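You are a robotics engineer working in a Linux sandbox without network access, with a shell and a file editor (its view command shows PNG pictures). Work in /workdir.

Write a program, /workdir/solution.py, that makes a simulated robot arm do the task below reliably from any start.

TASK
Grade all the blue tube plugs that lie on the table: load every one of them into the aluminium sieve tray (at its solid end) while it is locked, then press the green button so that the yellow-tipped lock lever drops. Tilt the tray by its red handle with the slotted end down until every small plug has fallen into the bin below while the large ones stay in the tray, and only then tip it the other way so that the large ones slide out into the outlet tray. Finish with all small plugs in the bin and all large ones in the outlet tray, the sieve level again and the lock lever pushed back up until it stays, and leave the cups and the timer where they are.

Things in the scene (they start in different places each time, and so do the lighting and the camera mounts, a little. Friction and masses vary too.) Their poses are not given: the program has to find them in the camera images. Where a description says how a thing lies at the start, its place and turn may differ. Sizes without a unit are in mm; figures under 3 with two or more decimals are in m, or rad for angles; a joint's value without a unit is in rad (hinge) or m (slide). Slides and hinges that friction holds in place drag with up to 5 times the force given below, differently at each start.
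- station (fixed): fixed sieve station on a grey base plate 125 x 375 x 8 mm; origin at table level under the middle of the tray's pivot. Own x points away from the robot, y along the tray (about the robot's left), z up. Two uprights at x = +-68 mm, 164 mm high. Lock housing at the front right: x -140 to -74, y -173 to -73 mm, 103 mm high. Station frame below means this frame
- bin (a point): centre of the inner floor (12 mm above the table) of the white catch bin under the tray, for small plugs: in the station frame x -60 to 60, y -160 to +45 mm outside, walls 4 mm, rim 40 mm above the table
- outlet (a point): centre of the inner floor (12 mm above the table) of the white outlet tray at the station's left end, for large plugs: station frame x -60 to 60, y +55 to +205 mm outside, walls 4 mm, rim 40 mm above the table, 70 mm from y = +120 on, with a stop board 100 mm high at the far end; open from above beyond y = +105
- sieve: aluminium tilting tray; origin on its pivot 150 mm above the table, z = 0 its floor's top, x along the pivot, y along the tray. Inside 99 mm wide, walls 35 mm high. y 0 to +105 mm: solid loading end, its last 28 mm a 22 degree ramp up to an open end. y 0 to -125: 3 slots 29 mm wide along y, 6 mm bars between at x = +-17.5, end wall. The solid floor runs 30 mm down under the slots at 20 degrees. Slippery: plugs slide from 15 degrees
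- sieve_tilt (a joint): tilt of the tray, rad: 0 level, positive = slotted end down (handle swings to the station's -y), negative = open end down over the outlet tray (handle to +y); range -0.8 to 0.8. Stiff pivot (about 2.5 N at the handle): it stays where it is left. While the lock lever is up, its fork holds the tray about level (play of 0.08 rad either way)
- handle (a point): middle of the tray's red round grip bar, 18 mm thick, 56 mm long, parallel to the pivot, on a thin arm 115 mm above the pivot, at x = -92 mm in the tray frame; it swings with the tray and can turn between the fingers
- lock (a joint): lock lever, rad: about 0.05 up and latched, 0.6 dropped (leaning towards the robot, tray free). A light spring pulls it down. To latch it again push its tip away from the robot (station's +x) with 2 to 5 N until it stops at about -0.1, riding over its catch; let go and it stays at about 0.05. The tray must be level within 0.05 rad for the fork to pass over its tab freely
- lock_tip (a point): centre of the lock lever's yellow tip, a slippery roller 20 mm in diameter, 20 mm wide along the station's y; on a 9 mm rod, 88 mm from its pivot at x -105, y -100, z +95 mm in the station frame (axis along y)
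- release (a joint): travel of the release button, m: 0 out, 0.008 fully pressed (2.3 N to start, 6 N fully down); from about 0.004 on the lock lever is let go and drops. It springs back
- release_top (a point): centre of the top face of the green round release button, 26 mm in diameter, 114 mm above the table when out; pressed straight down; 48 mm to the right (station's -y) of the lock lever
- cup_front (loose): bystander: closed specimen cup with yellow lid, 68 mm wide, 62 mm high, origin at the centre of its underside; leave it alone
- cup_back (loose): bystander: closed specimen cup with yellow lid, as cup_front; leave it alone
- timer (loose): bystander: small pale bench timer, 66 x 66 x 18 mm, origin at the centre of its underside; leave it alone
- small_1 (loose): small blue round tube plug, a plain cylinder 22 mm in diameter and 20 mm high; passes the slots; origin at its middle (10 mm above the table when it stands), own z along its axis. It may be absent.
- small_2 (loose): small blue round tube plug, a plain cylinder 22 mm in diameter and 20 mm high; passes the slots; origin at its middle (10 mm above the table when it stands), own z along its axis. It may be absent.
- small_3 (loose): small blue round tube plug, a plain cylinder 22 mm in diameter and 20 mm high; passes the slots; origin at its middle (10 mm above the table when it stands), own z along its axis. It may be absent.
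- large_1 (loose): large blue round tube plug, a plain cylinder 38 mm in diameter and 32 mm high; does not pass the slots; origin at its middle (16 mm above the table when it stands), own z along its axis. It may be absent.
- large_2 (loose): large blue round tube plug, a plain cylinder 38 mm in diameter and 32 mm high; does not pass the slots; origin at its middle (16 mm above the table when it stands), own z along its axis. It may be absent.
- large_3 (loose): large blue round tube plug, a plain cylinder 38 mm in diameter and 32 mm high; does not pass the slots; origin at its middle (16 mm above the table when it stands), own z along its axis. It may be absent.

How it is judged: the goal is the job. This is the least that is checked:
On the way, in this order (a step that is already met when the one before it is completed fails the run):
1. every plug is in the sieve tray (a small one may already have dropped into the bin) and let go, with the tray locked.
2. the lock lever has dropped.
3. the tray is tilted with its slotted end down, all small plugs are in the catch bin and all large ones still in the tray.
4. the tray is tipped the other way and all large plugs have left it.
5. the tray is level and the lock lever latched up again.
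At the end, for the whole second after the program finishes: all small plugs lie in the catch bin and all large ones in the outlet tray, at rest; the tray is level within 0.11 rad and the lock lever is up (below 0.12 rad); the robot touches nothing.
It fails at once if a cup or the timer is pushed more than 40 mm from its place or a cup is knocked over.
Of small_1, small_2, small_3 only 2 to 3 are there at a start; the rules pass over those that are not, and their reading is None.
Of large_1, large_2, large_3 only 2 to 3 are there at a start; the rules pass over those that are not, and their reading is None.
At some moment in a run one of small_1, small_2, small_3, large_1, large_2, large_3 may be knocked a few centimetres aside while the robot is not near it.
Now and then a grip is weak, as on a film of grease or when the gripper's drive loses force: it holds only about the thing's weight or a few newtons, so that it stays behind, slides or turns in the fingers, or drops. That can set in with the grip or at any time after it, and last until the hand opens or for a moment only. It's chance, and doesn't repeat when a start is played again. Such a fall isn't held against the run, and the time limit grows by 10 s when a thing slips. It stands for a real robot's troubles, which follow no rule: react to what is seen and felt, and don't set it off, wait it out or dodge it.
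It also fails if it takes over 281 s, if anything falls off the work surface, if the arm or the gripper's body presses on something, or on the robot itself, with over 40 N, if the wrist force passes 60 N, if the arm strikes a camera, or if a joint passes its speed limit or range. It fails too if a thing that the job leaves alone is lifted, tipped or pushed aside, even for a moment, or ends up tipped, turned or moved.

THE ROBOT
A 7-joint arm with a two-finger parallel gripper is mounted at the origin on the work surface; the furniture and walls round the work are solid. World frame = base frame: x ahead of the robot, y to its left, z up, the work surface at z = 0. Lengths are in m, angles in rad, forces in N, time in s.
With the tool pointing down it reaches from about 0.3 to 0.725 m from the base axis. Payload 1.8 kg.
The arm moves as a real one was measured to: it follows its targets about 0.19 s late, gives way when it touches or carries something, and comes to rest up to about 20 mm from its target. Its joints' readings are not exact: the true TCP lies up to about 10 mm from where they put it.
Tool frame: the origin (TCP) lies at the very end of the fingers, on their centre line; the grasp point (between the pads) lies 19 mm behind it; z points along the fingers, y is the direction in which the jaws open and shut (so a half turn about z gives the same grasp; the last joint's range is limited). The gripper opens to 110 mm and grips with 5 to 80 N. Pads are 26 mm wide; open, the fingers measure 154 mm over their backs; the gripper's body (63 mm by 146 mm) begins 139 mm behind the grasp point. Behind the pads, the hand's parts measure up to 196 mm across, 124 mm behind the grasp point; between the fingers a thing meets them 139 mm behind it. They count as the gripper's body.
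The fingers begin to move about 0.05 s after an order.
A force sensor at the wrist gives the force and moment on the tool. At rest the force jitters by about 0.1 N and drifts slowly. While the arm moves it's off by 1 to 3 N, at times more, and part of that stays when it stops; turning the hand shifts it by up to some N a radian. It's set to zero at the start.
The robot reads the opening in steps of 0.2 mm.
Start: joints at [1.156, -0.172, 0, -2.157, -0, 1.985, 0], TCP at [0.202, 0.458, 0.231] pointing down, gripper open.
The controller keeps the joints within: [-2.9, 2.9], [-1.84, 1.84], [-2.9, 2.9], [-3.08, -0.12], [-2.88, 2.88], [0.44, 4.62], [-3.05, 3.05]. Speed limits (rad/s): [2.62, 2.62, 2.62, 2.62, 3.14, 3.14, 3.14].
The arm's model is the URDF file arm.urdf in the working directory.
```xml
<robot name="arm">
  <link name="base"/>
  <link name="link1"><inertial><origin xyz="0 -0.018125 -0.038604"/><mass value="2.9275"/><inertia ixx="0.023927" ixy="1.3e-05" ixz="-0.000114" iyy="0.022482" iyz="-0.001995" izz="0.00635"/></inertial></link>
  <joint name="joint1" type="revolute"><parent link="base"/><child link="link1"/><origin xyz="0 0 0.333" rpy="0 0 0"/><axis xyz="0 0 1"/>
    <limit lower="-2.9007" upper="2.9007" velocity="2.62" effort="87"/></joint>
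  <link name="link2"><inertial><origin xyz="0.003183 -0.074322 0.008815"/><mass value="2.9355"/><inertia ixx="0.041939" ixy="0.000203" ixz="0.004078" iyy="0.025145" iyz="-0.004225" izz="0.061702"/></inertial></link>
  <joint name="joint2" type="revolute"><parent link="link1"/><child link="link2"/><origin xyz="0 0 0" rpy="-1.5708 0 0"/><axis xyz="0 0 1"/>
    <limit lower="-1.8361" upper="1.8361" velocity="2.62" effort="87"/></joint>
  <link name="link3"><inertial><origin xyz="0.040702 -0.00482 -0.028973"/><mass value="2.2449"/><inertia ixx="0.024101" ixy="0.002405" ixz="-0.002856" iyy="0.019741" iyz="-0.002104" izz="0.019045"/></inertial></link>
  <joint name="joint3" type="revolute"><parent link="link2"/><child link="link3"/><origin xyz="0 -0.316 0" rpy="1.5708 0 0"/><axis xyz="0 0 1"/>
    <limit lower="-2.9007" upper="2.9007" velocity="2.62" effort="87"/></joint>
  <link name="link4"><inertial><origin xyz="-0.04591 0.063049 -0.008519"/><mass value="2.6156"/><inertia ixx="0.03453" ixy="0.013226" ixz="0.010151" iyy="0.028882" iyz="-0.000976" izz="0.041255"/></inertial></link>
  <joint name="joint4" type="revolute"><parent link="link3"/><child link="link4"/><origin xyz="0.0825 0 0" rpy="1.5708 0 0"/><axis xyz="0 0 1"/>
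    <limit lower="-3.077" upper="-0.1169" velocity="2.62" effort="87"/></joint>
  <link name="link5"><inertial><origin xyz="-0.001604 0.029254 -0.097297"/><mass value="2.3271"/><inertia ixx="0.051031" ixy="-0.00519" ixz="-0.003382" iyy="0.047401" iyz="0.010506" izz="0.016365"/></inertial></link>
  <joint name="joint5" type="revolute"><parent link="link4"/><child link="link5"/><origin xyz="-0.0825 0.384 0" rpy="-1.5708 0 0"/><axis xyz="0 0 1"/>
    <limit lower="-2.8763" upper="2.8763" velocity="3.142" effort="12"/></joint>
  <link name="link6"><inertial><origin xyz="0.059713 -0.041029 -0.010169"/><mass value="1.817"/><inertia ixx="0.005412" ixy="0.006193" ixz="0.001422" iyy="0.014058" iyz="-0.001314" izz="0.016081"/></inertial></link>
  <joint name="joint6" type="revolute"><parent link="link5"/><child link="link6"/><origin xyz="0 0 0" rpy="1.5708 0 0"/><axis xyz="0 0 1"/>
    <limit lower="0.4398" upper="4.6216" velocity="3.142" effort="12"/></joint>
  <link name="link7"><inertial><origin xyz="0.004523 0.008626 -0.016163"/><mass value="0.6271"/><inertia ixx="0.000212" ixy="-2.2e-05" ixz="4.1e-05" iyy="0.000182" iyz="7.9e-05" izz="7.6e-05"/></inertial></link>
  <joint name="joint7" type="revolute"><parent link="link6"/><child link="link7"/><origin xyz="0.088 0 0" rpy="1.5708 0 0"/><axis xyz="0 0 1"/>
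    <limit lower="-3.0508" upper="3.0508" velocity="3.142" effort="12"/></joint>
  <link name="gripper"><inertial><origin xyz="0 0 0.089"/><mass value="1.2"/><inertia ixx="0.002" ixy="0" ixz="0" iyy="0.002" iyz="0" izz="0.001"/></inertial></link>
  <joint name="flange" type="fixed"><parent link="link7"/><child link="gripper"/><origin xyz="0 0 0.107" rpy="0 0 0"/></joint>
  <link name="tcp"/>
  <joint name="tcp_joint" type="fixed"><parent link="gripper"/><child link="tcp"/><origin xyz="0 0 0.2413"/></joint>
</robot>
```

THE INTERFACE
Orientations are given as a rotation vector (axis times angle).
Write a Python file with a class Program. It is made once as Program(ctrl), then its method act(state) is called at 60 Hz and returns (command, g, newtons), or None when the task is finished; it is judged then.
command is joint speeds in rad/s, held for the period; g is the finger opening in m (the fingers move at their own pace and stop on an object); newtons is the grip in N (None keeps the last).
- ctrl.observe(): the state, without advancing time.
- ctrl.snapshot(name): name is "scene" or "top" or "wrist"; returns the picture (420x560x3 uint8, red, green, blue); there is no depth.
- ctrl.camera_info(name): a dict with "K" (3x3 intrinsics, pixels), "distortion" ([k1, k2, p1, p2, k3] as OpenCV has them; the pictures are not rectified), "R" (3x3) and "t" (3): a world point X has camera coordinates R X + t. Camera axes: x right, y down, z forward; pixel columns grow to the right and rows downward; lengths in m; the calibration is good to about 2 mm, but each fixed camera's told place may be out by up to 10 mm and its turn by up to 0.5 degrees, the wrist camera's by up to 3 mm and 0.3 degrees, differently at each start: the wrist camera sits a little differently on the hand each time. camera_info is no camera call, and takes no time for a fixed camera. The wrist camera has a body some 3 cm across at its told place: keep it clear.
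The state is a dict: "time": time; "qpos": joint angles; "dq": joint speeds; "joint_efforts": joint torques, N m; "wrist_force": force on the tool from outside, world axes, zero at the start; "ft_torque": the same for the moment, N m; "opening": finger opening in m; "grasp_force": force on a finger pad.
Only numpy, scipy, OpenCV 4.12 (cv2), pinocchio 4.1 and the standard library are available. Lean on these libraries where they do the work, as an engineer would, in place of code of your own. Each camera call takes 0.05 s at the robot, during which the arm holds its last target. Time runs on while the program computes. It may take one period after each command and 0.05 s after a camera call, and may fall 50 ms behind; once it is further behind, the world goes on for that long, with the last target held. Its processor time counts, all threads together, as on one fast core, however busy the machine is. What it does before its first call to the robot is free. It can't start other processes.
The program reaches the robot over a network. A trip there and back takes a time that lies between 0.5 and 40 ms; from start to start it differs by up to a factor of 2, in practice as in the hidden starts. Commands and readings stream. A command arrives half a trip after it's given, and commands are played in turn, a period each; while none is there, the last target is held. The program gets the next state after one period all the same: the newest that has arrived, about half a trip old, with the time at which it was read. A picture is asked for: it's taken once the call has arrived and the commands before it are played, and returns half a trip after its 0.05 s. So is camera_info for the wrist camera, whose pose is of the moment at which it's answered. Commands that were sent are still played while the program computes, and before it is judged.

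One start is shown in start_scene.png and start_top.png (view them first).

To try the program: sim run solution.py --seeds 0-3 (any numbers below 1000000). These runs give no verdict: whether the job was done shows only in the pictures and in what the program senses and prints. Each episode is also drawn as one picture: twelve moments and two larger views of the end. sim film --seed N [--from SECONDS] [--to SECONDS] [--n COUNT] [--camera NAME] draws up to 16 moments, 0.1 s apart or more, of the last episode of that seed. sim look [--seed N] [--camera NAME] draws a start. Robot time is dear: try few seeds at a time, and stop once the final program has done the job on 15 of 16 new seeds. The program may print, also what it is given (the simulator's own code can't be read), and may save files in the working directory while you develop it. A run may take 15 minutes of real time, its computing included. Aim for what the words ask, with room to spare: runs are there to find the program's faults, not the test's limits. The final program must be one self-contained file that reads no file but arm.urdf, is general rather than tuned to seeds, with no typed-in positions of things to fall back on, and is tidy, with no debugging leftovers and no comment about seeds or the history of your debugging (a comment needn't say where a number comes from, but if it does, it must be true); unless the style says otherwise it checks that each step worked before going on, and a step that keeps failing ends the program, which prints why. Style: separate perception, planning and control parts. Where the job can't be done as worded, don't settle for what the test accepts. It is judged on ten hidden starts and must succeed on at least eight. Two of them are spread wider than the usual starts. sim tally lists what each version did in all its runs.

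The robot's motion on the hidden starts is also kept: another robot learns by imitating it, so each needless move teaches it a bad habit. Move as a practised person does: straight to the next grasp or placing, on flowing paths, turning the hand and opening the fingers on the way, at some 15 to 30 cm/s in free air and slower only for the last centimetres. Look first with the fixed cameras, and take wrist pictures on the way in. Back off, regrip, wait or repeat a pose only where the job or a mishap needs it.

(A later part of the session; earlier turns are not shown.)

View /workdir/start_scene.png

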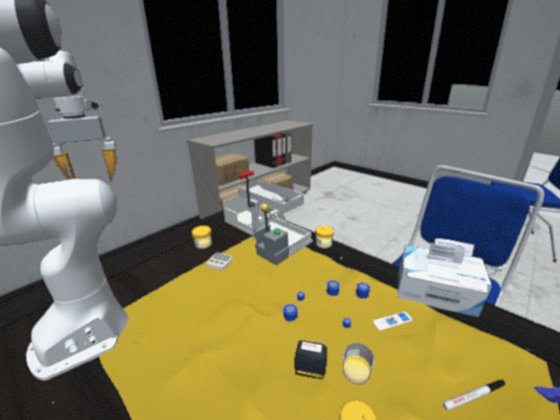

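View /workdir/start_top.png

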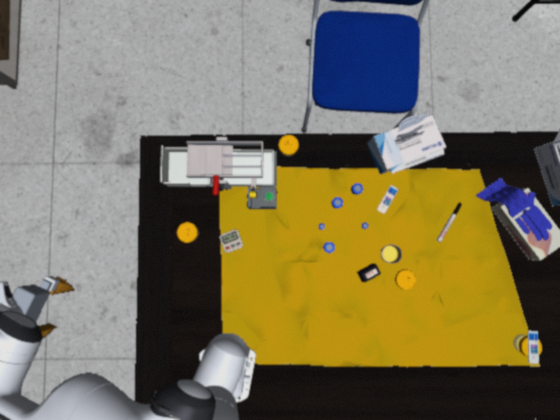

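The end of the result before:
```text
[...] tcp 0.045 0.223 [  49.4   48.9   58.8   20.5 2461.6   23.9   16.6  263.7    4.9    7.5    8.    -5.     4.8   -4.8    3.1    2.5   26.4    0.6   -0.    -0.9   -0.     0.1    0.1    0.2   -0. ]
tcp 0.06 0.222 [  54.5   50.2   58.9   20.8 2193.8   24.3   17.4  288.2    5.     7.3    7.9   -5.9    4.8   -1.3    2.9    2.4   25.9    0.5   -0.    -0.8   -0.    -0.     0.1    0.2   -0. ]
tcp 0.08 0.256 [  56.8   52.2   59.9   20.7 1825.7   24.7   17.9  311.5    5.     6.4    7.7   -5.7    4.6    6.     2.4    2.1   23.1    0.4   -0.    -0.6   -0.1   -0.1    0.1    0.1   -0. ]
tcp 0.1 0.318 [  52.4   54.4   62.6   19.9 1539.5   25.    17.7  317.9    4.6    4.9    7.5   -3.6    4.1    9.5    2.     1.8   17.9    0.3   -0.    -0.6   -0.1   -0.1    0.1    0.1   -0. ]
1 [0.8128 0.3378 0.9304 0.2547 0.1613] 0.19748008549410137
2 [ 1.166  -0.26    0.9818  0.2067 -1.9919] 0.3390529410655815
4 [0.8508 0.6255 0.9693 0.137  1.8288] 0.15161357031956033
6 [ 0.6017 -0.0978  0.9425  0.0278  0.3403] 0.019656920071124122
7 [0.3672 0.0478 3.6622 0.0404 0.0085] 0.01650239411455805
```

```bash
cd /workdir; cat > solution.py <<'E'
"""Grade the blue tube plugs with the tilting sieve.

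Parts, in order: geometry, perception (View, World), planning (plain functions),
control (Stroke, Arm) and the job itself (Job), a generator that is advanced once per period.
Lengths are in m. A hand pose is (x, y, z, yaw) with the fingers pointing down.
"""
from collections import Counter, deque
from dataclasses import dataclass
from itertools import product

import cv2
import numpy as np
import pinocchio as pin
from scipy.spatial import cKDTree

cv2.setNumThreads(1)

# ======================================================================================
# Geometry
# ======================================================================================

X, Y, Z = np.eye(3)


@dataclass(frozen=True)
class Size:
    name: str
    radius: float
    height: float
    tip_height: float  # of the fingertips above the plug's underside when it is gripped


SMALL = Size("small", 0.011, 0.020, 0.005)
LARGE = Size("large", 0.019, 0.032, 0.014)
SIZES = (SMALL, LARGE)
CORE_SHARE = 0.58  # radius of the grey disc on a plug's top, as a share of the plug's

# Station frame.
PIVOT = np.array([0.0, 0.0, 0.150])
HANDLE = np.array([-0.092, 0.0, 0.115])  # from the pivot
BUTTON_TOP = np.array([-0.105, -0.148, 0.114])
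BUTTON_TRAVEL = 0.008
LEVER_PIVOT = np.array([-0.105, -0.100, 0.095])
LEVER_LENGTH, ROLLER_RADIUS = 0.088, 0.010
LEVER_STOP, LEVER_UP, LEVER_DOWN = -0.1, 0.05, 0.6
STATION_BOXES = np.array([  # lower and upper corners
    [[-0.063, -0.166, 0.000], [0.063, 0.210, 0.040]],    # base plate and bin
    [[-0.060, 0.120, 0.000], [0.060, 0.205, 0.100]],     # high end of the outlet tray
    [[-0.054, -0.129, 0.138], [0.054, 0.105, 0.185]],    # level sieve tray
    [[-0.073, -0.015, 0.000], [0.073, 0.015, 0.164]],    # uprights
    [[-0.140, -0.173, 0.000], [-0.074, -0.073, 0.114]],  # lock housing and button
    [[-0.120, -0.110, 0.095], [-0.050, -0.090, 0.193]],  # raised lever and fork
    [[-0.120, -0.009, 0.150], [-0.064, 0.009, 0.274]],   # handle
])

# Hand: distance behind the fingertips, thickness of a finger there, half its width.
FINGER_PROFILE = np.array([[0.000, 0.003, 0.013], [0.015, 0.009, 0.013], [0.030, 0.014, 0.013],
                           [0.055, 0.024, 0.013], [0.085, 0.038, 0.013], [0.120, 0.039, 0.013],
                           [0.142, 0.044, 0.020]])
HAND_BODY = np.array([0.032, 0.098, 0.143])  # half width, half span, distance behind the tips
PAD_HALF_WIDTH = 0.013
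TIP_CORNER = np.array([0.0115, 0.0014])  # visible corner of a tip: tool x, and y beyond the pad


def turn_about(axis, angle):
    return pin.exp3(axis * angle)


def handle_point(tilt):
    return PIVOT + turn_about(X, tilt) @ HANDLE


def roller_point(angle):
    return LEVER_PIVOT + LEVER_LENGTH * np.array([-np.sin(angle), 0.0, np.cos(angle)])


def cylinder(centre, axis, radius, length):
    """Points on the two rims of a cylinder; its axis is upright or level."""
    u = X if abs(axis[2]) > 0.5 else Z
    angles = np.linspace(0, 2 * np.pi, 20, endpoint=False)[:, None]
    rim = centre + radius * (np.cos(angles) * u + np.sin(angles) * (pin.skew(axis) @ u))
    return np.vstack([rim - axis * length / 2, rim + axis * length / 2])


def box_corners(box):
    return np.array(list(product(*np.transpose(box))))


def finger_points(opening, side):
    """Points on one finger in the tool frame."""
    return np.array([[across * half, side * (opening / 2 + out * thick), -back]
                     for back, thick, half in FINGER_PROFILE
                     for across in (-1, 0, 1) for out in (0, 1)])


class Kinematics:
    def __init__(self):
        self.model = pin.buildModelFromUrdf("arm.urdf")
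        self.data = self.model.createData()
        self.tcp = self.model.getFrameId("tcp")
        self.flange = self.model.getFrameId("gripper")

    def pose(self, q):
        pin.framesForwardKinematics(self.model, self.data, q)
        return self.data.oMf[self.tcp].copy()

    def jacobian(self, q, frame=None):
        return pin.computeFrameJacobian(self.model, self.data, q, frame or self.tcp,
                                        pin.LOCAL_WORLD_ALIGNED).copy()

    def gravity(self, q):
        return pin.computeGeneralizedGravity(self.model, self.data, q).copy()

    def inertial_torque(self, q, speed, acceleration):
        return pin.rnea(self.model, self.data, q, speed, acceleration).copy() - self.gravity(q)


# ======================================================================================
# Perception
# ======================================================================================

def hull(pixels):
    return cv2.convexHull(np.asarray(pixels, np.float32).reshape(-1, 2)).reshape(-1, 2)


def centroid(outline):
    m = cv2.moments(outline)
    return np.array([m["m10"], m["m01"]]) / m["m00"]


def pixel_hull(contour):
    """Convex outline round the outer edges of a contour's pixels."""
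    return hull(contour.reshape(-1, 1, 2) + 0.5 * np.array([[1, 0], [-1, 0], [0, 1], [0, -1]]))


def likeness(a, b):
    """Intersection over union of two convex outlines laid on the same centre."""
    both, _ = cv2.intersectConvexConvex(hull(a - centroid(a)), hull(b - centroid(b)))
    return both / (cv2.contourArea(a) + cv2.contourArea(b) - both)


def paint(shape, outlines, margin=0):
    mask = np.zeros(shape[:2], np.uint8)
    for outline in outlines:
        corners = np.round(np.clip(outline, -4000, 4000)).astype(np.int32)
        cv2.fillConvexPoly(mask, corners, 1)
        if margin:
            cv2.polylines(mask, [corners], True, 1, 2 * margin + 1)
    return mask


class View:
    """One picture, and the pose of its camera as the world model has it now."""

    HSV_RANGES = {"blue": [((100, 60, 30), (124, 255, 255))],
                  "green": [((50, 90, 45), (85, 255, 255))],
                  "red": [((0, 130, 35), (7, 255, 255)), ((170, 130, 35), (180, 255, 255))],
                  "yellow": [((18, 110, 60), (36, 255, 255))],
                  "pale": [((0, 0, 130), (180, 70, 255))]}

    def __init__(self, name, image, info, q=None, speed=None, opening=None):
        self.name, self.image = name, image
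        self.K, self.distortion = info["K"], info["distortion"]
        self.q, self.speed, self.opening = q, speed, opening
        self.hsv = cv2.cvtColor(image, cv2.COLOR_RGB2HSV)
        self.pose = self.hand = self.hand_jacobian = None

    def mask(self, colour):
        return sum(cv2.inRange(self.hsv, *limits) // 255 for limits in self.HSV_RANGES[colour])

    def blobs(self, colour):
        contours, _ = cv2.findContours(self.mask(colour), cv2.RETR_EXTERNAL, cv2.CHAIN_APPROX_NONE)
        return [pixel_hull(c) for c in contours if len(c) >= 8]

    def project(self, points):
        local = (np.atleast_2d(points) - self.pose.translation) @ self.pose.rotation
        local[:, 2] = np.maximum(local[:, 2], 0.01)
        local[:, :2] = np.clip(local[:, :2], -2 * local[:, 2:], 2 * local[:, 2:])
        pixels, _ = cv2.projectPoints(local, np.zeros(3), np.zeros(3), self.K, self.distortion)
        return pixels.reshape(-1, 2)

    def outline(self, points):
        return hull(self.project(points))

    def at_height(self, pixels, z):
        """World points at height z that are seen at these pixels."""
        flat = cv2.undistortPoints(np.asarray(pixels, float).reshape(-1, 1, 2), self.K,
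                                   self.distortion).reshape(-1, 2)
        rays = np.c_[flat, np.ones(len(flat))] @ self.pose.rotation.T
        return self.pose.translation + rays * ((z - self.pose.translation[2]) / rays[:, 2:])

    def hidden(self, outlines=(), holding=False):
        """Mask of the picture's border, of the given outlines and of the wrist camera's own hand."""
        outlines = list(outlines)
        if self.name == "wrist":
            fingers = [finger_points(self.opening, side) @ self.hand.rotation.T
                       + self.hand.translation for side in (-1, 1)]
            if holding:
                plug = cylinder(self.hand.translation, Z, 0.028, 0.070)
                fingers = [np.vstack(fingers + [plug])]
            outlines += [self.outline(points) for points in fingers]
        mask = paint(self.image.shape, outlines, margin=1)
        mask[:2] = mask[-12:] = mask[:, :2] = mask[:, -2:] = 1
        return mask

    def share(self, mask, outline):
        """Share of the pixels inside an outline that are set in the mask; 1 if out of view."""
        inside = paint(mask.shape, [outline])
        count = cv2.countNonZero(inside)
        return cv2.countNonZero(inside & mask) / count if count else 1.0


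@dataclass
class Sighting:
    """A plug on the table: the pixel of a point on its centre line and that point's height."""
    size: Size
    axis: np.ndarray
    pixel: np.ndarray
    height: float
    noise: float


def resting_height(size, axis):
    return size.height / 2 if axis[2] else size.radius


def sight_core(view, hole):
    """A standing plug, told by the grey disc on its top."""
    pixel = centroid(hole)
    for size in SIZES:
        rim = view.at_height(hole, size.height)[:, :2]
        radii = np.linalg.norm(rim - view.at_height(pixel, size.height)[0, :2], axis=1)
        if 0.8 < radii.mean() / (CORE_SHARE * size.radius) < 1.28 and radii.std() < 0.1 * radii.mean():
            return Sighting(size, Z, pixel, size.height, 0.35)
    return None


def sight_outline(view, outline):
    """A plug told by its outline. Only the wrist camera is sharp enough to tell how it lies."""
    pixel = centroid(outline)
    close = view.name == "wrist"

    def fit(size, axis):
        centre = view.at_height(pixel, resting_height(size, axis))[0]
        return likeness(outline, view.outline(cylinder(centre, axis, size.radius, size.height)))

    score, size, axis = max(((fit(s, Z), s, Z) for s in SIZES), key=lambda f: f[0])
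    if close and 0.55 < score < 0.92:
        axes = [Z] + [turn_about(Z, a) @ X for a in np.arange(0, np.pi, np.pi / 12)]
        score, axis = max(((fit(size, a), a) for a in axes), key=lambda f: f[0])
    if score < (0.8 if close else 0.42):
        return None
    return Sighting(size, axis, pixel, resting_height(size, axis), 1.2 if close else 0.7)


def sight_plugs(view, hidden):
    """Plugs within reach. Blue print on packets is greener than a plug and has white round it."""
    blue, pale = view.mask("blue"), view.mask("pale")
    contours, tree = cv2.findContours(blue, cv2.RETR_CCOMP, cv2.CHAIN_APPROX_NONE)
    sightings = []
    for index, contour in enumerate(contours):
        if tree[0, index, 3] >= 0 or len(contour) < 8:
            continue
        outline = pixel_hull(contour)
        x, y, _ = view.at_height(centroid(outline), SMALL.height)[0]
        if not (x > 0.1 and 0.22 < np.hypot(x, y) < 0.80):
            continue
        body = paint(blue.shape, [outline])
        if cv2.mean(view.hsv, body & blue)[0] < (106 if view.name == "wrist" else 109.5):
            continue
        holes = [hull(c) for c, link in zip(contours, tree[0]) if link[3] == index and len(c) >= 14]
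        found = [sight_core(view, hole) for hole in holes
                 if view.name == "wrist" and view.share(hidden, hole) == 0]
        if not any(found) and not cv2.countNonZero(body & hidden):
            surround = paint(blue.shape, [outline], margin=3) - paint(blue.shape, [outline], margin=1)
            if cv2.mean(pale, surround)[0] < 0.4:
                found = [sight_outline(view, outline)]
        sightings += filter(None, found)
    return sightings


@dataclass(eq=False)
class Plug:
    size: Size
    axis: np.ndarray
    slot: slice  # of its x and y in the filter's state


class World:
    """Kalman filter over the station, the plugs, the joint offsets and the camera mounts.

    Each wrist picture of things of known height also calibrates the arm, so that the hand and
    the things it must reach are known in one frame to a millimetre or two.
    """

    JOINTS, STATION, TILT, SHUTTER = slice(0, 7), slice(25, 28), 28, 29
    MOUNTS = {"wrist": slice(7, 13), "top": slice(13, 19), "scene": slice(19, 25)}
    FIRST_PLUG, PLUG_SLOTS = 30, 14
    GATE = 16.0  # squared Mahalanobis distance

    def __init__(self, kinematics, infos, q):
        self.kinematics = kinematics
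        self.mounts = {name: pin.SE3(info["R"], info["t"]).inverse() for name, info in infos.items()}
        self.mounts["wrist"] = kinematics.pose(q).actInv(self.mounts["wrist"])
        fixed_camera = [0.006] * 3 + [0.005] * 3
        sigma = np.r_[[0.008] * 7, [0.0017] * 3, [0.003] * 3, fixed_camera, fixed_camera,
                      0.05, 0.05, 0.2, 0.03, 0.0, np.zeros(2 * self.PLUG_SLOTS)]
        self.x, self.P = np.zeros(len(sigma)), np.diag(sigma ** 2)
        self.plugs = []
        self.clutter = None

    # ---- estimates

    @property
    def joint_offsets(self):
        return self.x[self.JOINTS]

    @property
    def yaw(self):
        return self.x[self.STATION][2]

    @property
    def tilt(self):
        return self.x[self.TILT]

    def direction(self, vector):
        return turn_about(Z, self.yaw) @ vector

    def from_station(self, points):
        return np.asarray(points) @ turn_about(Z, self.yaw).T + np.r_[self.x[self.STATION][:2], 0]

    def to_station(self, points):
        return (points - np.r_[self.x[self.STATION][:2], 0]) @ turn_about(Z, self.yaw)

    def from_tray(self, points, tilt):
        return self.from_station(PIVOT + np.asarray(points) @ turn_about(X, tilt).T)

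    def position(self, plug, z=0.0):
        return np.r_[self.x[plug.slot], z]

    def aim(self, view):
        """Give the view the camera pose that follows from the present estimates."""
        view.pose = self.mounts[view.name] * pin.exp6(self.x[self.MOUNTS[view.name]])
        if view.name == "wrist":
            q = view.q + self.joint_offsets + view.speed * self.x[self.SHUTTER]
            view.hand, view.hand_jacobian = self.kinematics.pose(q), self.kinematics.jacobian(q)
            view.pose = view.hand * view.pose
        return view

    # ---- filter

    def _reset(self, index, value, sigma):
        self.x[index] = value
        self.P[index, :] = self.P[:, index] = 0.0
        diagonal = np.atleast_1d(np.arange(len(self.x))[index])
        self.P[diagonal, diagonal] = sigma ** 2

    def _linearise(self, view, point, point_jacobian=None):
        """Pixel of a point and its derivative; without a Jacobian the point is on the hand."""
        local, to_camera = view.pose.actInv(point), view.pose.rotation.T
        D = np.zeros((3, len(self.x)))
        D[:, self.MOUNTS[view.name]] = np.c_[-np.eye(3), pin.skew(local)]
        if point_jacobian is not None:
            D += to_camera @ point_jacobian
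            if view.name == "wrist":
                J = view.hand_jacobian
                D[:, self.JOINTS] = -to_camera @ (J[:3] - pin.skew(point - view.hand.translation) @ J[3:])
                D[:, self.SHUTTER] = D[:, self.JOINTS] @ view.speed
        lens = view.K[0, 0] / local[2] * np.c_[np.eye(2), -local[:2] / local[2]]
        return view.project(point)[0], lens @ D

    def _surprise(self, prediction, pixel, noise):
        expected, H = prediction
        error = pixel - expected
        return error @ np.linalg.solve(H @ self.P @ H.T + noise ** 2 * np.eye(2), error)

    def _update(self, view, predict, pixel, noise):
        prior = self.x.copy()
        for _ in range(2):
            expected, H = predict()
            gain = self.P @ H.T @ np.linalg.inv(H @ self.P @ H.T + noise ** 2 * np.eye(2))
            self.x = prior + gain @ (pixel - expected + H @ (self.x - prior))
            self.aim(view)
        self.P -= gain @ H @ self.P
        self.P = (self.P + self.P.T) / 2

    def _begin(self, view):
        if view.name == "wrist":
            self._reset(self.SHUTTER, 0.0, 0.005)
            self.P[self.JOINTS, self.JOINTS] += 0.0002 ** 2 * np.eye(7)
        self.aim(view)

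    # ---- station

    def _landmark(self, colour):
        """Rim points of the red handle or the green button in the station frame."""
        if colour == "red":
            return cylinder(handle_point(self.tilt), X, 0.009, 0.056)
        return cylinder(BUTTON_TOP - 0.005 * Z, Z, 0.013, 0.010)

    def _predict_landmark(self, view, colour):
        points = self._landmark(colour)
        centre = points.mean(axis=0)
        J = np.zeros((3, len(self.x)))
        J[:, self.STATION] = np.c_[X, Y, pin.skew(Z) @ self.direction(centre)]
        if colour == "red":
            J[:, self.TILT] = self.direction(pin.skew(X) @ (centre - PIVOT))
        _, H = self._linearise(view, self.from_station(centre), J)
        return centroid(view.outline(self.from_station(points))), H

    def _see_landmark(self, view, colour, hidden):
        close = view.name == "wrist"
        noise = 0.8 if close else 0.6
        shape = view.outline(self.from_station(self._landmark(colour)))
        if cv2.contourArea(shape) < 4:
            return False
        prediction = self._predict_landmark(view, colour)
        for blob in view.blobs(colour):
            if (self._surprise(prediction, centroid(blob), noise) < self.GATE
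                    and likeness(blob, shape) > (0.84 if close else 0.55)
                    and view.share(hidden, blob) == 0):
                self._update(view, lambda: self._predict_landmark(view, colour), centroid(blob), noise)
                return True
        return False

    def find_station(self, top):
        """First guess: the red and the green blob that lie as the handle and the button do."""
        self.aim(top)
        handle = handle_point(0.0)
        span = (handle - BUTTON_TOP)[:2]
        pairs = []
        for red, green in product(top.blobs("red"), top.blobs("green")):
            button = top.at_height(centroid(green), BUTTON_TOP[2])[0]
            seen = (top.at_height(centroid(red), handle[2])[0] - button)[:2]
            yaw = np.arctan2(seen[1], seen[0]) - np.arctan2(span[1], span[0])
            self.x[self.STATION] = np.r_[(button - turn_about(Z, yaw) @ BUTTON_TOP)[:2], yaw]
            if abs(np.linalg.norm(seen) - np.linalg.norm(span)) < 0.025:
                score = min(likeness(blob, top.outline(self.from_station(self._landmark(colour))))
                            for blob, colour in ((red, "red"), (green, "green")))
                pairs.append((score, tuple(self.x[self.STATION])))
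        if not pairs:
            return False
        self.x[self.STATION] = max(pairs)[1]
        return True

    def expect_tilt(self, tilt, sigma):
        self._reset(self.TILT, tilt, sigma)

    def see_handle(self, view):
        self._begin(view)
        return self._see_landmark(view, "red", view.hidden())

    def lever_is_up(self, scene):
        """The raised roller stands against the grey station in the scene camera's picture."""
        self.aim(scene)
        roller = cylinder(roller_point(LEVER_UP), Y, 0.8 * ROLLER_RADIUS, 1.6 * ROLLER_RADIUS)
        return scene.share(scene.mask("yellow"), scene.outline(self.from_station(roller))) > 0.4

    # ---- hand

    def see_fingertips(self, wrist):
        """Fix the wrist camera's mount from the corners of the open orange fingers."""
        self._begin(wrist)
        zoom, half = 4, 12
        for side in (-1, 1):
            tip = np.array([TIP_CORNER[0], side * (wrist.opening / 2 + TIP_CORNER[1]), 0.0])

            def predict():
                return self._linearise(wrist, wrist.hand.act(tip))

            left, top = np.round(predict()[0]).astype(int) - half
            patch = wrist.image[top:top + 2 * half, left:left + 2 * half].astype(np.float32)
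            orange = (patch[..., 0] - patch[..., 2]) / (patch.sum(axis=2) + 30)
            rows, columns = np.nonzero(cv2.resize(orange, None, fx=zoom, fy=zoom) > 0.17)
            if len(rows):
                corner = np.argmin(rows + 0.6 * side * columns)
                pixel = (np.array([columns[corner], rows[corner]]) + 0.5) / zoom - 0.5 + (left, top)
                if self._surprise(predict(), pixel, 0.9) < self.GATE:
                    self._update(wrist, predict, pixel, 0.9)

    # ---- plugs

    def _predict_plug(self, view, plug, height):
        J = np.zeros((3, len(self.x)))
        J[:2, plug.slot] = np.eye(2)
        return self._linearise(view, self.position(plug, height), J)

    def _add_plug(self, view, sighting):
        """Enter a plug in a new place; whatever was believed to be there has gone."""
        place = view.at_height(sighting.pixel, sighting.height)[0, :2]
        self.plugs = [p for p in self.plugs if np.linalg.norm(self.x[p.slot] - place)
                      > 0.8 * (p.size.radius + sighting.size.radius)][1 - self.PLUG_SLOTS:]
        slots = (slice(i, i + 2) for i in range(self.FIRST_PLUG, len(self.x), 2))
        plug = Plug(sighting.size, sighting.axis,
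                    next(s for s in slots if all(s != p.slot for p in self.plugs)))
        self._reset(plug.slot, place, 0.1)
        self.plugs.append(plug)
        return plug

    def _see_plugs(self, view, hidden):
        seen = []
        for sighting in sight_plugs(view, hidden):
            near = view.at_height(sighting.pixel, sighting.height)[0]
            matches = [(self._surprise(self._predict_plug(view, p, sighting.height), sighting.pixel,
                                       sighting.noise), p) for p in self.plugs
                       if p.size is sighting.size and p not in seen
                       and np.linalg.norm(self.position(p, near[2]) - near) < 0.06]
            surprise, plug = min(matches, key=lambda m: m[0], default=(np.inf, None))
            if surprise > self.GATE:
                if view.name == "scene":  # too oblique to trust on its own
                    continue
                plug = self._add_plug(view, sighting)
            if view.name == "wrist":
                plug.axis = sighting.axis
            self._update(view, lambda: self._predict_plug(view, plug, sighting.height),
                         sighting.pixel, sighting.noise)
            seen.append(plug)
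        if view.name == "wrist" and (seen or self.P[self.STATION, self.STATION].trace() < 0.01):
            self.plugs = [p for p in self.plugs if p in seen or not self._gone(view, p, hidden)]

    def _gone(self, view, plug, hidden):
        """Is the plug's place in plain view, and empty?"""
        centre = self.position(plug, plug.size.height / 2)
        ray = centre - view.pose.translation
        shape = view.outline(cylinder(centre, Z, plug.size.radius, plug.size.height))
        return (np.linalg.norm(ray[:2]) < 0.7 * -ray[2] and view.share(hidden, shape) < 0.4
                and view.share(view.mask("blue"), shape) < 0.1)

    def forget(self, plug):
        self.plugs = [p for p in self.plugs if p is not plug]

    def follow(self, plug, last_place):
        """The plug itself if it is still where it was, or else the nearest one of its size."""
        if plug in self.plugs:
            return plug
        return min((p for p in self.plugs if p.size is plug.size), default=None,
                   key=lambda p: np.linalg.norm(self.position(p) - last_place))

    def see(self, view, holding=False):
        """Take in a picture while the sieve is locked."""
        self._begin(view)
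        roller = cylinder(roller_point(LEVER_UP), Y, ROLLER_RADIUS, 2 * ROLLER_RADIUS)
        self._see_landmark(view, "red", view.hidden(holding=holding))
        self._see_landmark(view, "green",
                           view.hidden([view.outline(self.from_station(roller))], holding))
        station = [view.outline(self.from_station(box_corners(box))) for box in STATION_BOXES]
        self._see_plugs(view, view.hidden(station, holding))

    def map_clutter(self, top):
        """Note everything near the plugs that has not the colour of the surface they stand on."""
        self.aim(top)
        plugs = [top.outline(cylinder(self.position(p, p.size.height / 2), Z, p.size.radius,
                                      p.size.height)) for p in self.plugs]
        own = paint(top.image.shape, plugs, margin=3)
        near = (paint(top.image.shape, plugs, margin=35) - own).astype(bool)
        smooth = cv2.blur(top.image, (3, 3))[near].astype(np.float32)
        tint = smooth / (smooth.sum(axis=1, keepdims=True) + 30)
        odd = np.linalg.norm(tint - np.median(tint, axis=0), axis=1) > 0.15
        if odd.any():
            self.clutter = cKDTree(top.at_height(np.argwhere(near)[odd, ::-1], 0.0)[:, :2])

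    # ---- contents of the sieve
#TRAY

# ======================================================================================
# Planning
# ======================================================================================

CARRY_HEIGHT = 0.228   # of the fingertips over the sieve
HANDLE_CLEAR = 0.295   # of the fingertips over the handle
HOVER_HEIGHT = 0.105   # of the fingertips over the things on the table
CLUTTER_HEIGHT = 0.08
JAW_MARGIN = 0.024     # opening beyond a plug's width on the way in

# Places on the solid end: station x and y, height of the floor there, turn of the hand.
# Small plugs go in front and in line with the slots, so that nothing holds them back.
PLACES = {LARGE: [(0.024, 0.071, 0.004, 0.0), (-0.024, 0.071, 0.004, 0.0),
                  (0.0, 0.036, 0.0, np.pi / 2)],
          SMALL: [(0.0315, 0.012, 0.0, 0.0), (-0.0315, 0.012, 0.0, 0.0), (0.0, 0.004, 0.0, 0.0)]}


def next_plug(world, loaded):
    """Back row of large plugs, small ones, then the last large one; nearest to the sieve first."""
    size = LARGE if loaded[LARGE] < 2 else SMALL
    return min(world.plugs, default=None, key=lambda p: (
        p.size is not size, np.linalg.norm(world.to_station(world.position(p)))))


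def place_pose(world, size, loaded, hand_yaw):
    x, y, floor, turn = PLACES[size][min(loaded[size], 2)]
    yaw = min(world.yaw + turn, world.yaw - turn, key=lambda a: abs(a - hand_yaw))
    return world.from_station(PIVOT + (x, y, floor + size.tip_height + 0.002)), yaw


def hand_points(opening):
    """Points on the fingers, the lower edge of the hand's body and the wrist camera."""
    half_width, half_span, back = HAND_BODY
    body = [[x, y, -back] for x in (-half_width, half_width)
            for y in np.linspace(-half_span, half_span, 9)]
    camera = [[0.1, y, -0.2] for y in (-0.02, 0.02)]
    return np.vstack([finger_points(opening, -1), finger_points(opening, 1), body, camera])


def clearance_cost(world, plug, points):
    """How closely the hand would pass the station, other plugs and clutter on its way down."""
    def crowding(distance, wanted):
        return max(0.0, 1 - distance / wanted) ** 2

    local = world.to_station(points)[:, None]
    outside = np.maximum(local - STATION_BOXES[:, 1], STATION_BOXES[:, 0] - local)
    outside[..., 2] = local[..., 2] - STATION_BOXES[:, 1, 2]
    cost = 30 * crowding(np.linalg.norm(np.maximum(outside, 0), axis=2).min(), 0.02)
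    for other in world.plugs:
        if other is not plug:
            low = points[points[:, 2] < other.size.height + 0.008, :2]
            gap = np.linalg.norm(low - world.position(other)[:2], axis=1).min() - other.size.radius
            cost += 8 * crowding(gap, 0.012)
    if world.clutter is not None:
        gaps, _ = world.clutter.query(points[points[:, 2] < CLUTTER_HEIGHT, :2])
        cost += 3 * crowding(gaps.min(), 0.012) + 8 * np.mean(gaps < 0.004)
    return cost


def grasp_yaw(world, plug, loaded):
    """The turn of the hand that keeps it clear and needs the least turning."""
    if plug.axis[2]:
        yaws = world.yaw + np.radians(np.arange(-90, 91, 15))
    else:
        yaws = np.arctan2(plug.axis[1], plug.axis[0]) + np.pi / 2 * np.arange(-3, 2)
        yaws = yaws[abs(yaws - world.yaw) < 1.75]
    points = hand_points(2 * plug.size.radius + JAW_MARGIN) * (1, -1, -1)
    tip = world.position(plug, plug.size.tip_height)

    def cost(yaw):
        there, onward = yaw - world.yaw, yaw - place_pose(world, plug.size, loaded, yaw)[1]
        return (0.2 * (there ** 2 + onward ** 2)
                + clearance_cost(world, plug, tip + points @ turn_about(Z, yaw).T))

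    return min(yaws, key=cost)


def route(world, place):
    """Gate just off the sieve's slotted end, and the point above a place on the table.

    The straight line between the two clears the station.
    """
    x, y, _ = world.to_station(place)
    gate = np.array([np.clip(0.2 * x, -0.03, 0.03), -0.185, CARRY_HEIGHT])
    height = np.clip(CARRY_HEIGHT - 0.8 * (np.hypot(x - gate[0], y - gate[1]) - 0.07),
                     HOVER_HEIGHT, CARRY_HEIGHT)
    if y > -0.2 and abs(x) > 0.06:
        height = CARRY_HEIGHT if y < -0.09 else HANDLE_CLEAR
    return world.from_station(gate), np.r_[place[:2], height]


def handle_grip(world, tilt):
    """The fingers take the bar's end, so that its arm swings past them while the hand stays upright."""
    return world.from_station(handle_point(tilt) + (0.022, 0.0, -0.016))


# ======================================================================================
# Control
# ======================================================================================

PERIOD = 1 / 60
SHUTTER_TIME = 0.05
FREE_SPEED, LIFT_SPEED, NEAR_SPEED, TOUCH_SPEED = 0.28, 0.22, 0.14, 0.055
TURN_SPEED = 1.3


class Stroke:
    """A displacement with smooth ramps. One begun at another's `handover` blends into it."""

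    RAMP = 0.45

    def __init__(self, start, duration, path):
        self.start, self.duration, self.path = start, max(duration, 0.05), path
        self.handover = start + self.duration

    def _run_up(self, t):
        u = min(max(t / self.RAMP, 0.0), 1.0)
        return self.RAMP * (u * u / 2 - (np.sin(np.pi * u) / np.pi) ** 2 / 2) + max(t - self.RAMP, 0.0)

    def at(self, t):
        return self.path((self._run_up(t - self.start) - self._run_up(t - self.handover)) / self.duration)

    @property
    def end(self):
        return self.handover + self.RAMP


class Arm:
    """Follows a sum of strokes.

    The arm acts as a damped spring on its joint targets, so the targets are led by what it
    takes to supply damping, inertia, friction and load; an integrator trims the rest.
    """

    DELAY = 0.07
    JOINT_STIFFNESS = np.diag([40.0, 30, 50, 25, 35, 25, 10])
    JOINT_DAMPING = np.diag([5.5, 7.2, 5.0, 6.6, 3.0, 2.5, 1.2])
    HAND_STIFFNESS = np.diag([400.0] * 3 + [15.0] * 3)
    HAND_DAMPING = np.diag([36.0] * 3 + [2.0] * 3)
    ROTOR_INERTIA = np.array([0.15, 0.15, 0.15, 0.12, 0.03, 0.03, 0.04])
    FRICTION = np.array([0.75, 1.0, 0.0, 0.8, 0.0, 0.52, 0.33])
    EXTRA_WEIGHT = 3.8
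    ACTIVE = [0, 1, 3, 5, 6]  # the two roll joints are not needed with the hand upright
    TASK_WEIGHTS = np.array([1, 1, 1, 0.05, 0.05, 0.05])
    SPEED_CAP = 2.2

    def __init__(self, kinematics, world, state):
        self.kinematics, self.world, self.state = kinematics, world, state
        q = state["qpos"]
        self.offsets = world.joint_offsets.copy()
        hand = kinematics.pose(q + self.offsets)
        self.base = np.r_[hand.translation, np.arctan2(hand.rotation[1, 0], hand.rotation[0, 0])]
        self.strokes, self.leg = [], None
        self.clock, self.epoch, self.lead = 0.0, None, 0.0
        self.reference = q.copy()
        self.history = deque([(-1.0, q.copy())], maxlen=20)
        stiffness = self._impedance(q)[0]
        self.target = q + np.linalg.solve(stiffness, state["joint_efforts"] - kinematics.gravity(q))
        self.trim, self.slip = np.zeros(7), np.zeros(7)
        self.in_contact = False  # while set, the arm stays a plain spring
        self.push = np.zeros(3)
        self.opening, self.grip = state["opening"], 20.0
        self.force = np.array(state["wrist_force"])

    # ---- readings

    def sense(self, state):
        self.state = state
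        self.force += 0.4 * (state["wrist_force"] - self.force)

    @property
    def tip(self):
        return self.kinematics.pose(self.state["qpos"] + self.offsets).translation

    @property
    def goal(self):
        return self.pose_at(self.clock + 100.0)

    def pose_at(self, t):
        return self.base + sum(stroke.at(t) for stroke in self.strokes)

    # ---- orders

    def _add(self, shift, duration):
        self.strokes.append(Stroke(self.clock, duration, lambda s: s * shift))
        return self.strokes[-1]

    def go(self, point, speed, yaw=None):
        """Begin the next straight leg; it lasts at least as long as its turn of the hand needs."""
        shift = np.r_[point, self.goal[3] if yaw is None else yaw] - self.goal
        self.leg = self._add(shift, max(np.linalg.norm(shift[:3]) / speed, abs(shift[3]) / TURN_SPEED))

    def trace(self, path, duration):
        """Begin a curved leg; path maps 0..1 to a displacement."""
        self.leg = Stroke(self.clock, duration, lambda s: np.r_[path(s), 0.0])
        self.strokes.append(self.leg)

    def turn(self, yaw, duration=0.0):
        angle = yaw - self.goal[3]
        self._add(np.array([0, 0, 0, angle]), max(duration, abs(angle) / TURN_SPEED))

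    def steer(self, point):
        """Bend the present motion to end above a slightly different point."""
        shift = np.r_[point[:2] - self.goal[:2], 0, 0]
        self._add(shift, np.linalg.norm(shift) / NEAR_SPEED)

    def brake(self):
        for stroke in self.strokes:
            stroke.handover = min(stroke.handover, self.clock)

    def halt(self):
        """Stop at once; for slow motion only."""
        self.base, self.strokes = self.pose_at(self.clock), []

    # ---- waiting; each ends early, returning True, when `stop` returns true

    def until(self, moment, stop=None):
        while self.clock < moment:
            if stop and stop():
                return True
            yield
        return False

    def wait(self, seconds, stop=None):
        return (yield from self.until(self.clock + seconds, stop))

    def along(self, share=1.0, stop=None):
        """Wait for a share of the leg; at 1 it is time to blend into the next."""
        return (yield from self.until(self.leg.start + share * self.leg.duration, stop))

    def arrive(self, stop=None):
        return (yield from self.until(max((s.end for s in self.strokes), default=0.0), stop))

    def feels(self, direction, newtons):
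        """A test for a force along `direction` beyond what is felt now."""
        zero = self.force.copy()
        return lambda: (self.force - zero) @ direction > newtons

    def before_picture(self):
        """Run the targets ahead by half the time for which a camera call will hold them."""
        self.lead = SHUTTER_TIME / 2
        for _ in range(3):
            yield
        self.lead = 0.0

    # ---- servo

    def _impedance(self, q):
        J = self.kinematics.jacobian(q, self.kinematics.flange)
        return (self.JOINT_STIFFNESS + J.T @ self.HAND_STIFFNESS @ J,
                self.JOINT_DAMPING + J.T @ self.HAND_DAMPING @ J, J)

    def _joint_step(self, jacobian, twist):
        step = np.zeros(7)
        step[self.ACTIVE] = np.linalg.lstsq(self.TASK_WEIGHTS[:, None] * jacobian[:, self.ACTIVE],
                                            self.TASK_WEIGHTS * twist, rcond=None)[0]
        return step

    def _inverse(self, pose):
        rotation = pin.rpy.rpyToMatrix(np.pi, 0.0, pose[3])
        q = self.reference + self.offsets
        for _ in range(2):
            hand = self.kinematics.pose(q)
            twist = np.r_[pose[:3] - hand.translation, pin.log3(rotation @ hand.rotation.T)]
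            q = q + self._joint_step(self.kinematics.jacobian(q), twist)
        return q - self.offsets

    def _advance_clock(self):
        """Keep the strokes' clock on real time, making up gradually for camera calls."""
        now = self.state["time"]
        if self.epoch is None:
            self.epoch = now
        self.epoch = max(self.epoch, now - self.clock - SHUTTER_TIME)
        behind = now - self.epoch + self.lead - self.clock
        self.clock += PERIOD + np.clip(behind, -PERIOD / 2, PERIOD / 2)
        self.base = self.base + sum(s.at(self.clock) for s in self.strokes if s.end < self.clock - 0.3)
        self.strokes = [s for s in self.strokes if s.end >= self.clock - 0.3]

    def _tracking_error(self):
        times, references = map(np.array, zip(*self.history))
        then = self.state["time"] - self.epoch - self.DELAY
        error = np.array([np.interp(then, times, r) for r in references.T]) - self.state["qpos"]
        jacobian = self.kinematics.jacobian(self.reference)
        return self._joint_step(jacobian, jacobian @ error)

    def command(self):
        self._advance_clock()
        self.offsets += (self.world.joint_offsets - self.offsets) * PERIOD / 0.2
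        step = 0.03
        poses = [self.pose_at(self.clock + k * step) for k in (-1, 0, 1)]
        before, q, after = map(self._inverse, poses)
        speed, acceleration = (after - before) / (2 * step), (after - 2 * q + before) / step ** 2
        self.reference = q
        self.history.append((self.clock, q))

        error = np.zeros(7) if self.in_contact else self._tracking_error()
        pace = np.linalg.norm((poses[2] - poses[0]) * (1, 1, 1, 0.1)) / (2 * step)
        self.trim += PERIOD * error * (0.3 + 2.2 / (1 + (pace / 0.08) ** 2))
        self.slip = np.clip(self.slip + PERIOD * np.clip((speed + 3 * error) / 0.003, -16, 16), -1, 1)

        stiffness, damping, J = self._impedance(q)
        torque = (damping @ speed + self.kinematics.inertial_torque(q, speed, acceleration)
                  + self.ROTOR_INERTIA * acceleration + self.FRICTION * self.slip
                  + J[:3].T @ Z * self.EXTRA_WEIGHT + self.kinematics.jacobian(q)[:3].T @ self.push)
        wanted = q + self.trim + np.linalg.solve(stiffness, torque)
        velocity = (wanted - self.target) / PERIOD
        cap = min(self.SPEED_CAP, 0.2 + 6 * self.clock)
        velocity *= cap / max(cap, np.abs(velocity).max())
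        self.target += velocity * PERIOD
        return velocity, self.opening, self.grip

#JOB
E
cat > dev/offline.py <<'E'
import sys;sys.path.insert(0,'.')
from solution import *
import solution as S,time
np.set_printoptions(precision=1,suppress=True,linewidth=160)
k=Kinematics();kk=Kinematics()
class W: joint_offsets=np.zeros(7)
def run(delay=.066,fs=1.,verbose=False):
    q=np.array([1.156,-.170,0,-2.1637,0,1.985,0]);v=np.zeros(7);tg=np.array([1.156,-.172,0,-2.157,0,1.985,0]);t=0;F=np.array([.82,1.17,.7,.88,.4,.6,.37])*fs
    hist=deque([tg.copy()]*int(delay*480));tau=np.zeros(7)
    def phys(vel,n):
        nonlocal q,v,t,tg,tau
        for _ in range(n):
            tg=tg+vel/480;hist.append(tg);c=hist.popleft();J=kk.jacobian(q,kk.flange)
            tau=(Arm.JOINT_STIFFNESS+J.T@Arm.HAND_STIFFNESS@J)@(c-q)-(Arm.JOINT_DAMPING+J.T@Arm.HAND_DAMPING@J)@v
            M=pin.crba(kk.model,kk.data,q);M=np.triu(M)+np.triu(M,1).T+np.diag([.2,.2,.2,.13,.04,.03,.04]);Mi=np.linalg.inv(M)/480
            v=v+Mi@(tau-kk.inertial_torque(q,v,v*0)-J[2]*3.9);f=np.zeros(7)
            for it in range(4):
                for j in range(7):
                    fn=min(max(f[j]-v[j]/Mi[j,j],-F[j]),F[j]);v=v+Mi[:,j]*(fn-f[j]);f[j]=fn
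            q=q+v/480;t+=1/480
    st=lambda:dict(time=t,qpos=q.copy(),dq=v.copy(),joint_efforts=tau+kk.gravity(q),wrist_force=np.zeros(3),opening=.1)
    phys(np.zeros(7),4);a=Arm(k,W,st())
    def snap():
        yield from a.before_picture();phys(np.zeros(7),24);a.sense(st())
    def job():
        a.go([.5,0,.31],.28,0);yield from a.along(.8);yield from snap();yield from a.along()
        for P in([.5,-.3],[.38,-.45]):
            a.go([.58,-.18,.228],.28);yield from a.along(.7);yield from snap();yield from a.along()
            a.go(P+[.105],.28,.6);yield from a.along(.5);yield from snap();yield from a.along()
            a.go(P+[.035],.16);yield from a.along(.4);yield from snap();yield from a.along()
            a.go(P+[.005],.055);yield from a.arrive();print(' pick',(a.tip-a.goal[:3])*1e3,end='');yield from a.wait(.3);print((a.tip-a.goal[:3])*1e3,end='')
            a.go(P+[.105],.22);yield from a.along();a.go([.58,-.18,.228],.28,0);yield from a.along()
            a.go([.62,.06,.228],.28);yield from a.along(.5);yield from snap();yield from a.along()
            a.go([.62,.06,.185],.14);yield from a.along();a.go([.62,.06,.16],.055);yield from a.wait(.15);print(' wall',(a.tip-a.goal[:3])[:2]*1e3,end='');yield from a.arrive();print(' place',(a.tip-a.goal[:3])*1e3,end='');yield from a.wait(.3);print((a.tip-a.goal[:3])*1e3)
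            a.go([.62,.06,.228],.22);yield from a.along()
        yield from a.wait(3);print('  rest',(a.tip-a.goal[:3])*1e3)
    n=0;mx=0;C=[]
    for _ in job():
        t0=time.process_time();c=a.command()[0];mx+=time.process_time()-t0;phys(c,8);a.sense(st());n+=1;C.append(c)
        if verbose and n%8==0:print('%.2f'%t,(a.tip-a.pose_at(t-a.epoch-a.DELAY)[:3])*1e3,c*100)
    print('  cpu ms',mx/n*1e3,'T',t,'maxcmd',np.abs(C).max(0))
run(verbose=len(sys.argv)>1);run(.08,1.3);run(.06,.75)
E
python3 dev/offline.py v | awk 'NR<70 || /pick|rest|cpu|place/'
```

```text
0.14 [-0.   0.1 -0. ] [-46.6 -52.8   9.1 -43.8   1.4   1.    4.1]
0.27 [ 0.1  0.8 -0.3] [-52.6 -47.3   5.9 -34.8   1.1 -26.8  17.4]
0.41 [ 1.3  0.5 -0.3] [-51.  -23.5   4.6 -15.    0.4 -12.7  11.4]
0.54 [ 1.7 -0.3 -0.2] [-58.6 -29.    0.3 -14.4   0.4 -15.5   0.1]
0.67 [ 1.6 -0.9 -0.1] [-61.7 -22.    0.2  -7.5   0.3 -15.8  -3. ]
0.81 [ 1.5 -1.  -0.1] [-65.5 -14.4  -0.5  -0.6   1.9 -15.4 -19.8]
0.94 [ 1.2 -0.8 -0.2] [-65.8  -6.6  -0.1   6.1   0.1 -14.5  -7.3]
1.08 [ 1.1 -0.6 -0.3] [-66.4  10.1  -0.2  28.    0.  -21.3  -8. ]
1.21 [ 0.9 -0.9 -1.3] [-65.9   9.3  -0.3  19.5  -0.1 -12.1  -7.5]
1.34 [ 0.5 -1.2 -1.3] [-64.5  37.6  -0.4  39.   -0.1 -11.6  -6.1]
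1.48 [-0.1 -1.4  0.3] [-62.2  23.7  -0.4  32.6  -0.2 -10.3  -3.8]
1.61 [-0.1 -1.2  1. ] [-88.7  45.3  -0.6  58.7  -0.3 -14.9  -1. ]
1.79 [ 0.7 -1.3  0.6] [-53.9  37.8  -0.2  48.   -0.7 -10.8   8.6]
1.93 [ 0.4 -0.3 -0.1] [-48.7  43.    0.5  55.   -2.4 -12.2  31. ]
2.06 [ 0.6 -0.6 -0.1] [-43.   35.    0.2  36.8  -0.6  -3.3   3.4]
2.19 [ 0.7 -0.6 -0.2] [-45.1  27.9  -2.    0.2   2.   35.3 -65.7]
2.33 [-1.1 -0.2 -0.8] [-43.3  41.9   0.2  22.7   0.   24.6 -51.7]
2.46 [-1.   0.1 -0.6] [-39.5  47.6  -0.1  29.1  -0.3  18.7 -39.7]
2.59 [-0.4  0.1 -0.5] [-54.9  79.7  -0.3  57.6  -0.4  22.3 -55.2]
2.78 [-0.2 -0.2 -0.8] [-33.1  51.   -0.1  40.3  -0.3  11.4 -35. ]
2.91 [-0.2  0.5 -0.5] [-31.9 -20.2  -0.2 -61.   -0.1  43.1 -85.8]
3.04 [-0.8  0.7 -0.6] [ -34.7  -23.6    0.2  -92.5   -0.2   72.4 -138.8]
3.22 [ 0.4 -0.2 -0.2] [ -52.7   20.8    0.4  -45.5   -0.1   65.9 -185.6]
3.36 [-0.3 -0.  -0.8] [ -36.2   16.4    0.1  -27.4   -0.    43.3 -124.6]
3.49 [-0.3  0.5 -0.6] [ -27.4   22.     1.5  -17.5   -1.1   39.7 -106.6]
3.62 [-0.3  0.7 -0.4] [ -2.1  24.9  -1.2 -10.3  -0.9  34.8 -16.7]
3.81 [ 0.1  1.3 -0.7] [-5.9 27.4 -3.4 -8.8  1.4 35.6  2.5]
3.94 [ 0.3  1.4 -0.1] [-0.2 19.   0.  -7.1  0.1 28.7 -0.3]
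4.07 [0.5 1.3 0.1] [-0.2  7.3  0.  -4.9  0.1 13.6 -0.4]
4.21 [0.5 1.2 0.5] [-0.3 16.3 -0.1 -0.4 -0.2 13.4 -0.5]
4.34 [0.4 1.  0.5] [-0.3 10.5  0.  -1.4 -0.  11.9 -0.5]
4.47 [0.3 0.8 0.4] [-0.3  8.   0.  -1.6  0.  10.4 -0.4]
4.61 [0.2 0.5 0.4] [-0.2 -1.5  0.  -2.6  0.1  2.5 -0.3]
4.74 [0.1 0.3 0.5] [-0.1  2.3 -0.   0.1 -0.1  0.8 -0.2]
4.87 [0.1 0.1 0.5] [-0.1  1.7 -0.   0.3 -0.   0.9 -0.1]
 pick [0.1 0.1 0.5]5.01 [0.  0.1 0.4] [-0.   0.2  0.  -0.   0.   0.2 -0.1]
5.14 [0.  0.  0.2] [-0.   0.1 -0.  -0.  -0.   0.1 -0. ]
[0.  0.  0.2]5.27 [-0.   0.   0.1] [ -0.  -25.2   0.1  -5.7   0.2 -17.9  -0.1]
5.41 [ 0.1 -0.  -0.7] [ -0.  -62.    0.   -2.1   0.1 -71.4   0. ]
5.54 [ 0.4 -0.2 -2.2] [  0.  -15.3  -0.2  28.5  -0.3 -50.8   0.2]
5.67 [-0.1  0.1 -1.7] [  0.  -27.5  -0.   20.5  -0.  -48.8   0.1]
5.81 [ 0.6 -0.4  0. ] [ 42.1 -17.2  -9.4  25.3  -5.5 -43.5  95.6]
5.94 [ 0.3 -1.8  0.9] [ 35.5 -13.2  -3.8  33.6   0.8 -45.8 137. ]
6.07 [ 0.6 -1.2  0.9] [ 30.7  -5.9  -2.5  41.5   1.2 -47.9 123.2]
6.21 [1.3 0.1 0.6] [ 35.2   1.6   0.1  49.8  -0.  -48.7 123.6]
6.34 [1.6 0.9 0.4] [ 34.3   8.5   0.1  58.3   0.  -50.3 122.7]
6.47 [1.6 1.  0.3] [ 39.5   2.6   0.7  17.3  -0.7 -21.   88.9]
6.61 [0.5 1.2 0.6] [ 46.3 -26.4  -0.8 -32.1  -0.5  10.8  34.3]
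6.74 [ 0.9  1.1 -0.5] [ 44.7 -10.4  -1.3 -13.9   0.4   8.3  39.3]
6.92 [ 2.3  1.1 -0.6] [69.6 12.5  0.1 17.1  0.  -5.4 69.7]
7.06 [ 1.4  1.3 -0.7] [ 45.6  43.4   0.1  56.7   0.  -17.4  45.9]
7.19 [-0.7  0.9 -0.2] [44.7 20.4  0.1 28.   0.1 -7.9 45. ]
7.32 [-0.7  1.   0.5] [21.3 14.8 -1.6  6.8  2.1  4.6 23. ]
7.46 [-0.3  0.4  0.1] [ -0.3  -5.    3.5 -48.    0.5  59.6   1.7]
7.59 [-2.3 -0.8 -0.5] [  6.7  -7.6   4.  -43.3  -1.5  42.5   6.4]
7.72 [ 0.2 -0.9  0. ] [ 0.1  4.8  0.  -8.7  0.1 15.3  0.4]
 wall [ 0.2 -0.9]7.86 [ 0.3 -0.9 -0.3] [ 0.3  8.2 -0.  -6.5 -0.2 12.2  0.6]
7.99 [-0.  -0.9 -0.4] [ 0.3  5.1 -0.  -8.2 -0.  13.2  0.6]
8.12 [-0.2 -0.8 -0.3] [ 0.2  0.6  0.  -4.   0.1  6.5  0.4]
8.26 [-0.2 -0.5  0.1] [ 0.2  1.2 -0.   1.2 -0.  -0.3  0.4]
8.39 [-0.2 -0.3  0.5] [ 0.1  2.9 -0.   0.4 -0.1  0.9  0.3]
 place [-0.2 -0.2  0.5]8.52 [-0.2 -0.1  0.5] [0.1 0.4 0.  0.3 0.  0.1 0.1]
8.66 [-0.1 -0.   0.3] [ 0.   0.4  0.   0.4  0.  -0.   0. ]
8.79 [-0.1 -0.   0.1] [ 0.   0.3  0.   0.4  0.  -0.1  0. ]
[-0.1 -0.   0.1]
8.92 [-0.1 -0.  -0.1] [ -0.1 -16.6   0.   38.4   0.5 -63.4  -0.2]
9.06 [ 1.1  0.1 -2.1] [  0.   -4.8  -0.   46.1  -0.1 -54.9  -0.1]
9.19 [ 1.5  0.1 -2.2] [-24.2  -3.6   2.5  14.    2.5 -28.9 -26.6]
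9.32 [ 1.5  0.8 -1.1] [-45.6 -33.    4.1 -43.8   1.4  11.6 -44.5]
 pick [0.  0.2 0.6]12.81 [-0.   0.1  0.4] [-0.   0.6  0.   0.6  0.  -0.1 -0.1]
 place [-0.2 -0.2  0.5]16.99 [-0.2 -0.1  0.5] [0.  0.3 0.  0.2 0.  0.2 0.1]
  rest [-0.  0.  0.]
  cpu ms 0.6071255805647815 T 20.52500000000285 maxcmd [0.9 0.8 0.1 1.1 0.1 0.8 2. ]
 pick [-0.7 -1.1 -0.3][-0.1 -0.1 -0.3] wall [-2.2  0.8] place [-0.2  1.  -0.1][ 0.   1.  -0.4]
 pick [-1.  -0.4 -0.2][-0.8 -0.3 -0.3] wall [-2.1  1.2] place [-0.2  1.4 -0.2][ 0.2  0.5 -0.6]
  rest [-0.4 -0.2  0.3]
  cpu ms 0.5532248064783968 T 20.52500000000285 maxcmd [0.9 0.8 0.1 1.1 0.1 0.8 2. ]
 pick [0.2 0.2 0.8][-0.   0.1  0.2] wall [ 1.9 -0.8] place [-0.2 -0.2  0.7][-0.4 -0.1 -0.1]
 pick [0.1 0.1 0.9][-0.   0.1  0.2] wall [ 1.9 -1.6] place [-0.2 -0.3  0.7][-0.4 -0.1 -0.1]
  rest [ 1.1  0.1 -0.8]
  cpu ms 0.509393622093007 T 20.52500000000285 maxcmd [0.9 0.8 0.1 1.1 0.1 0.7 2. ]
```

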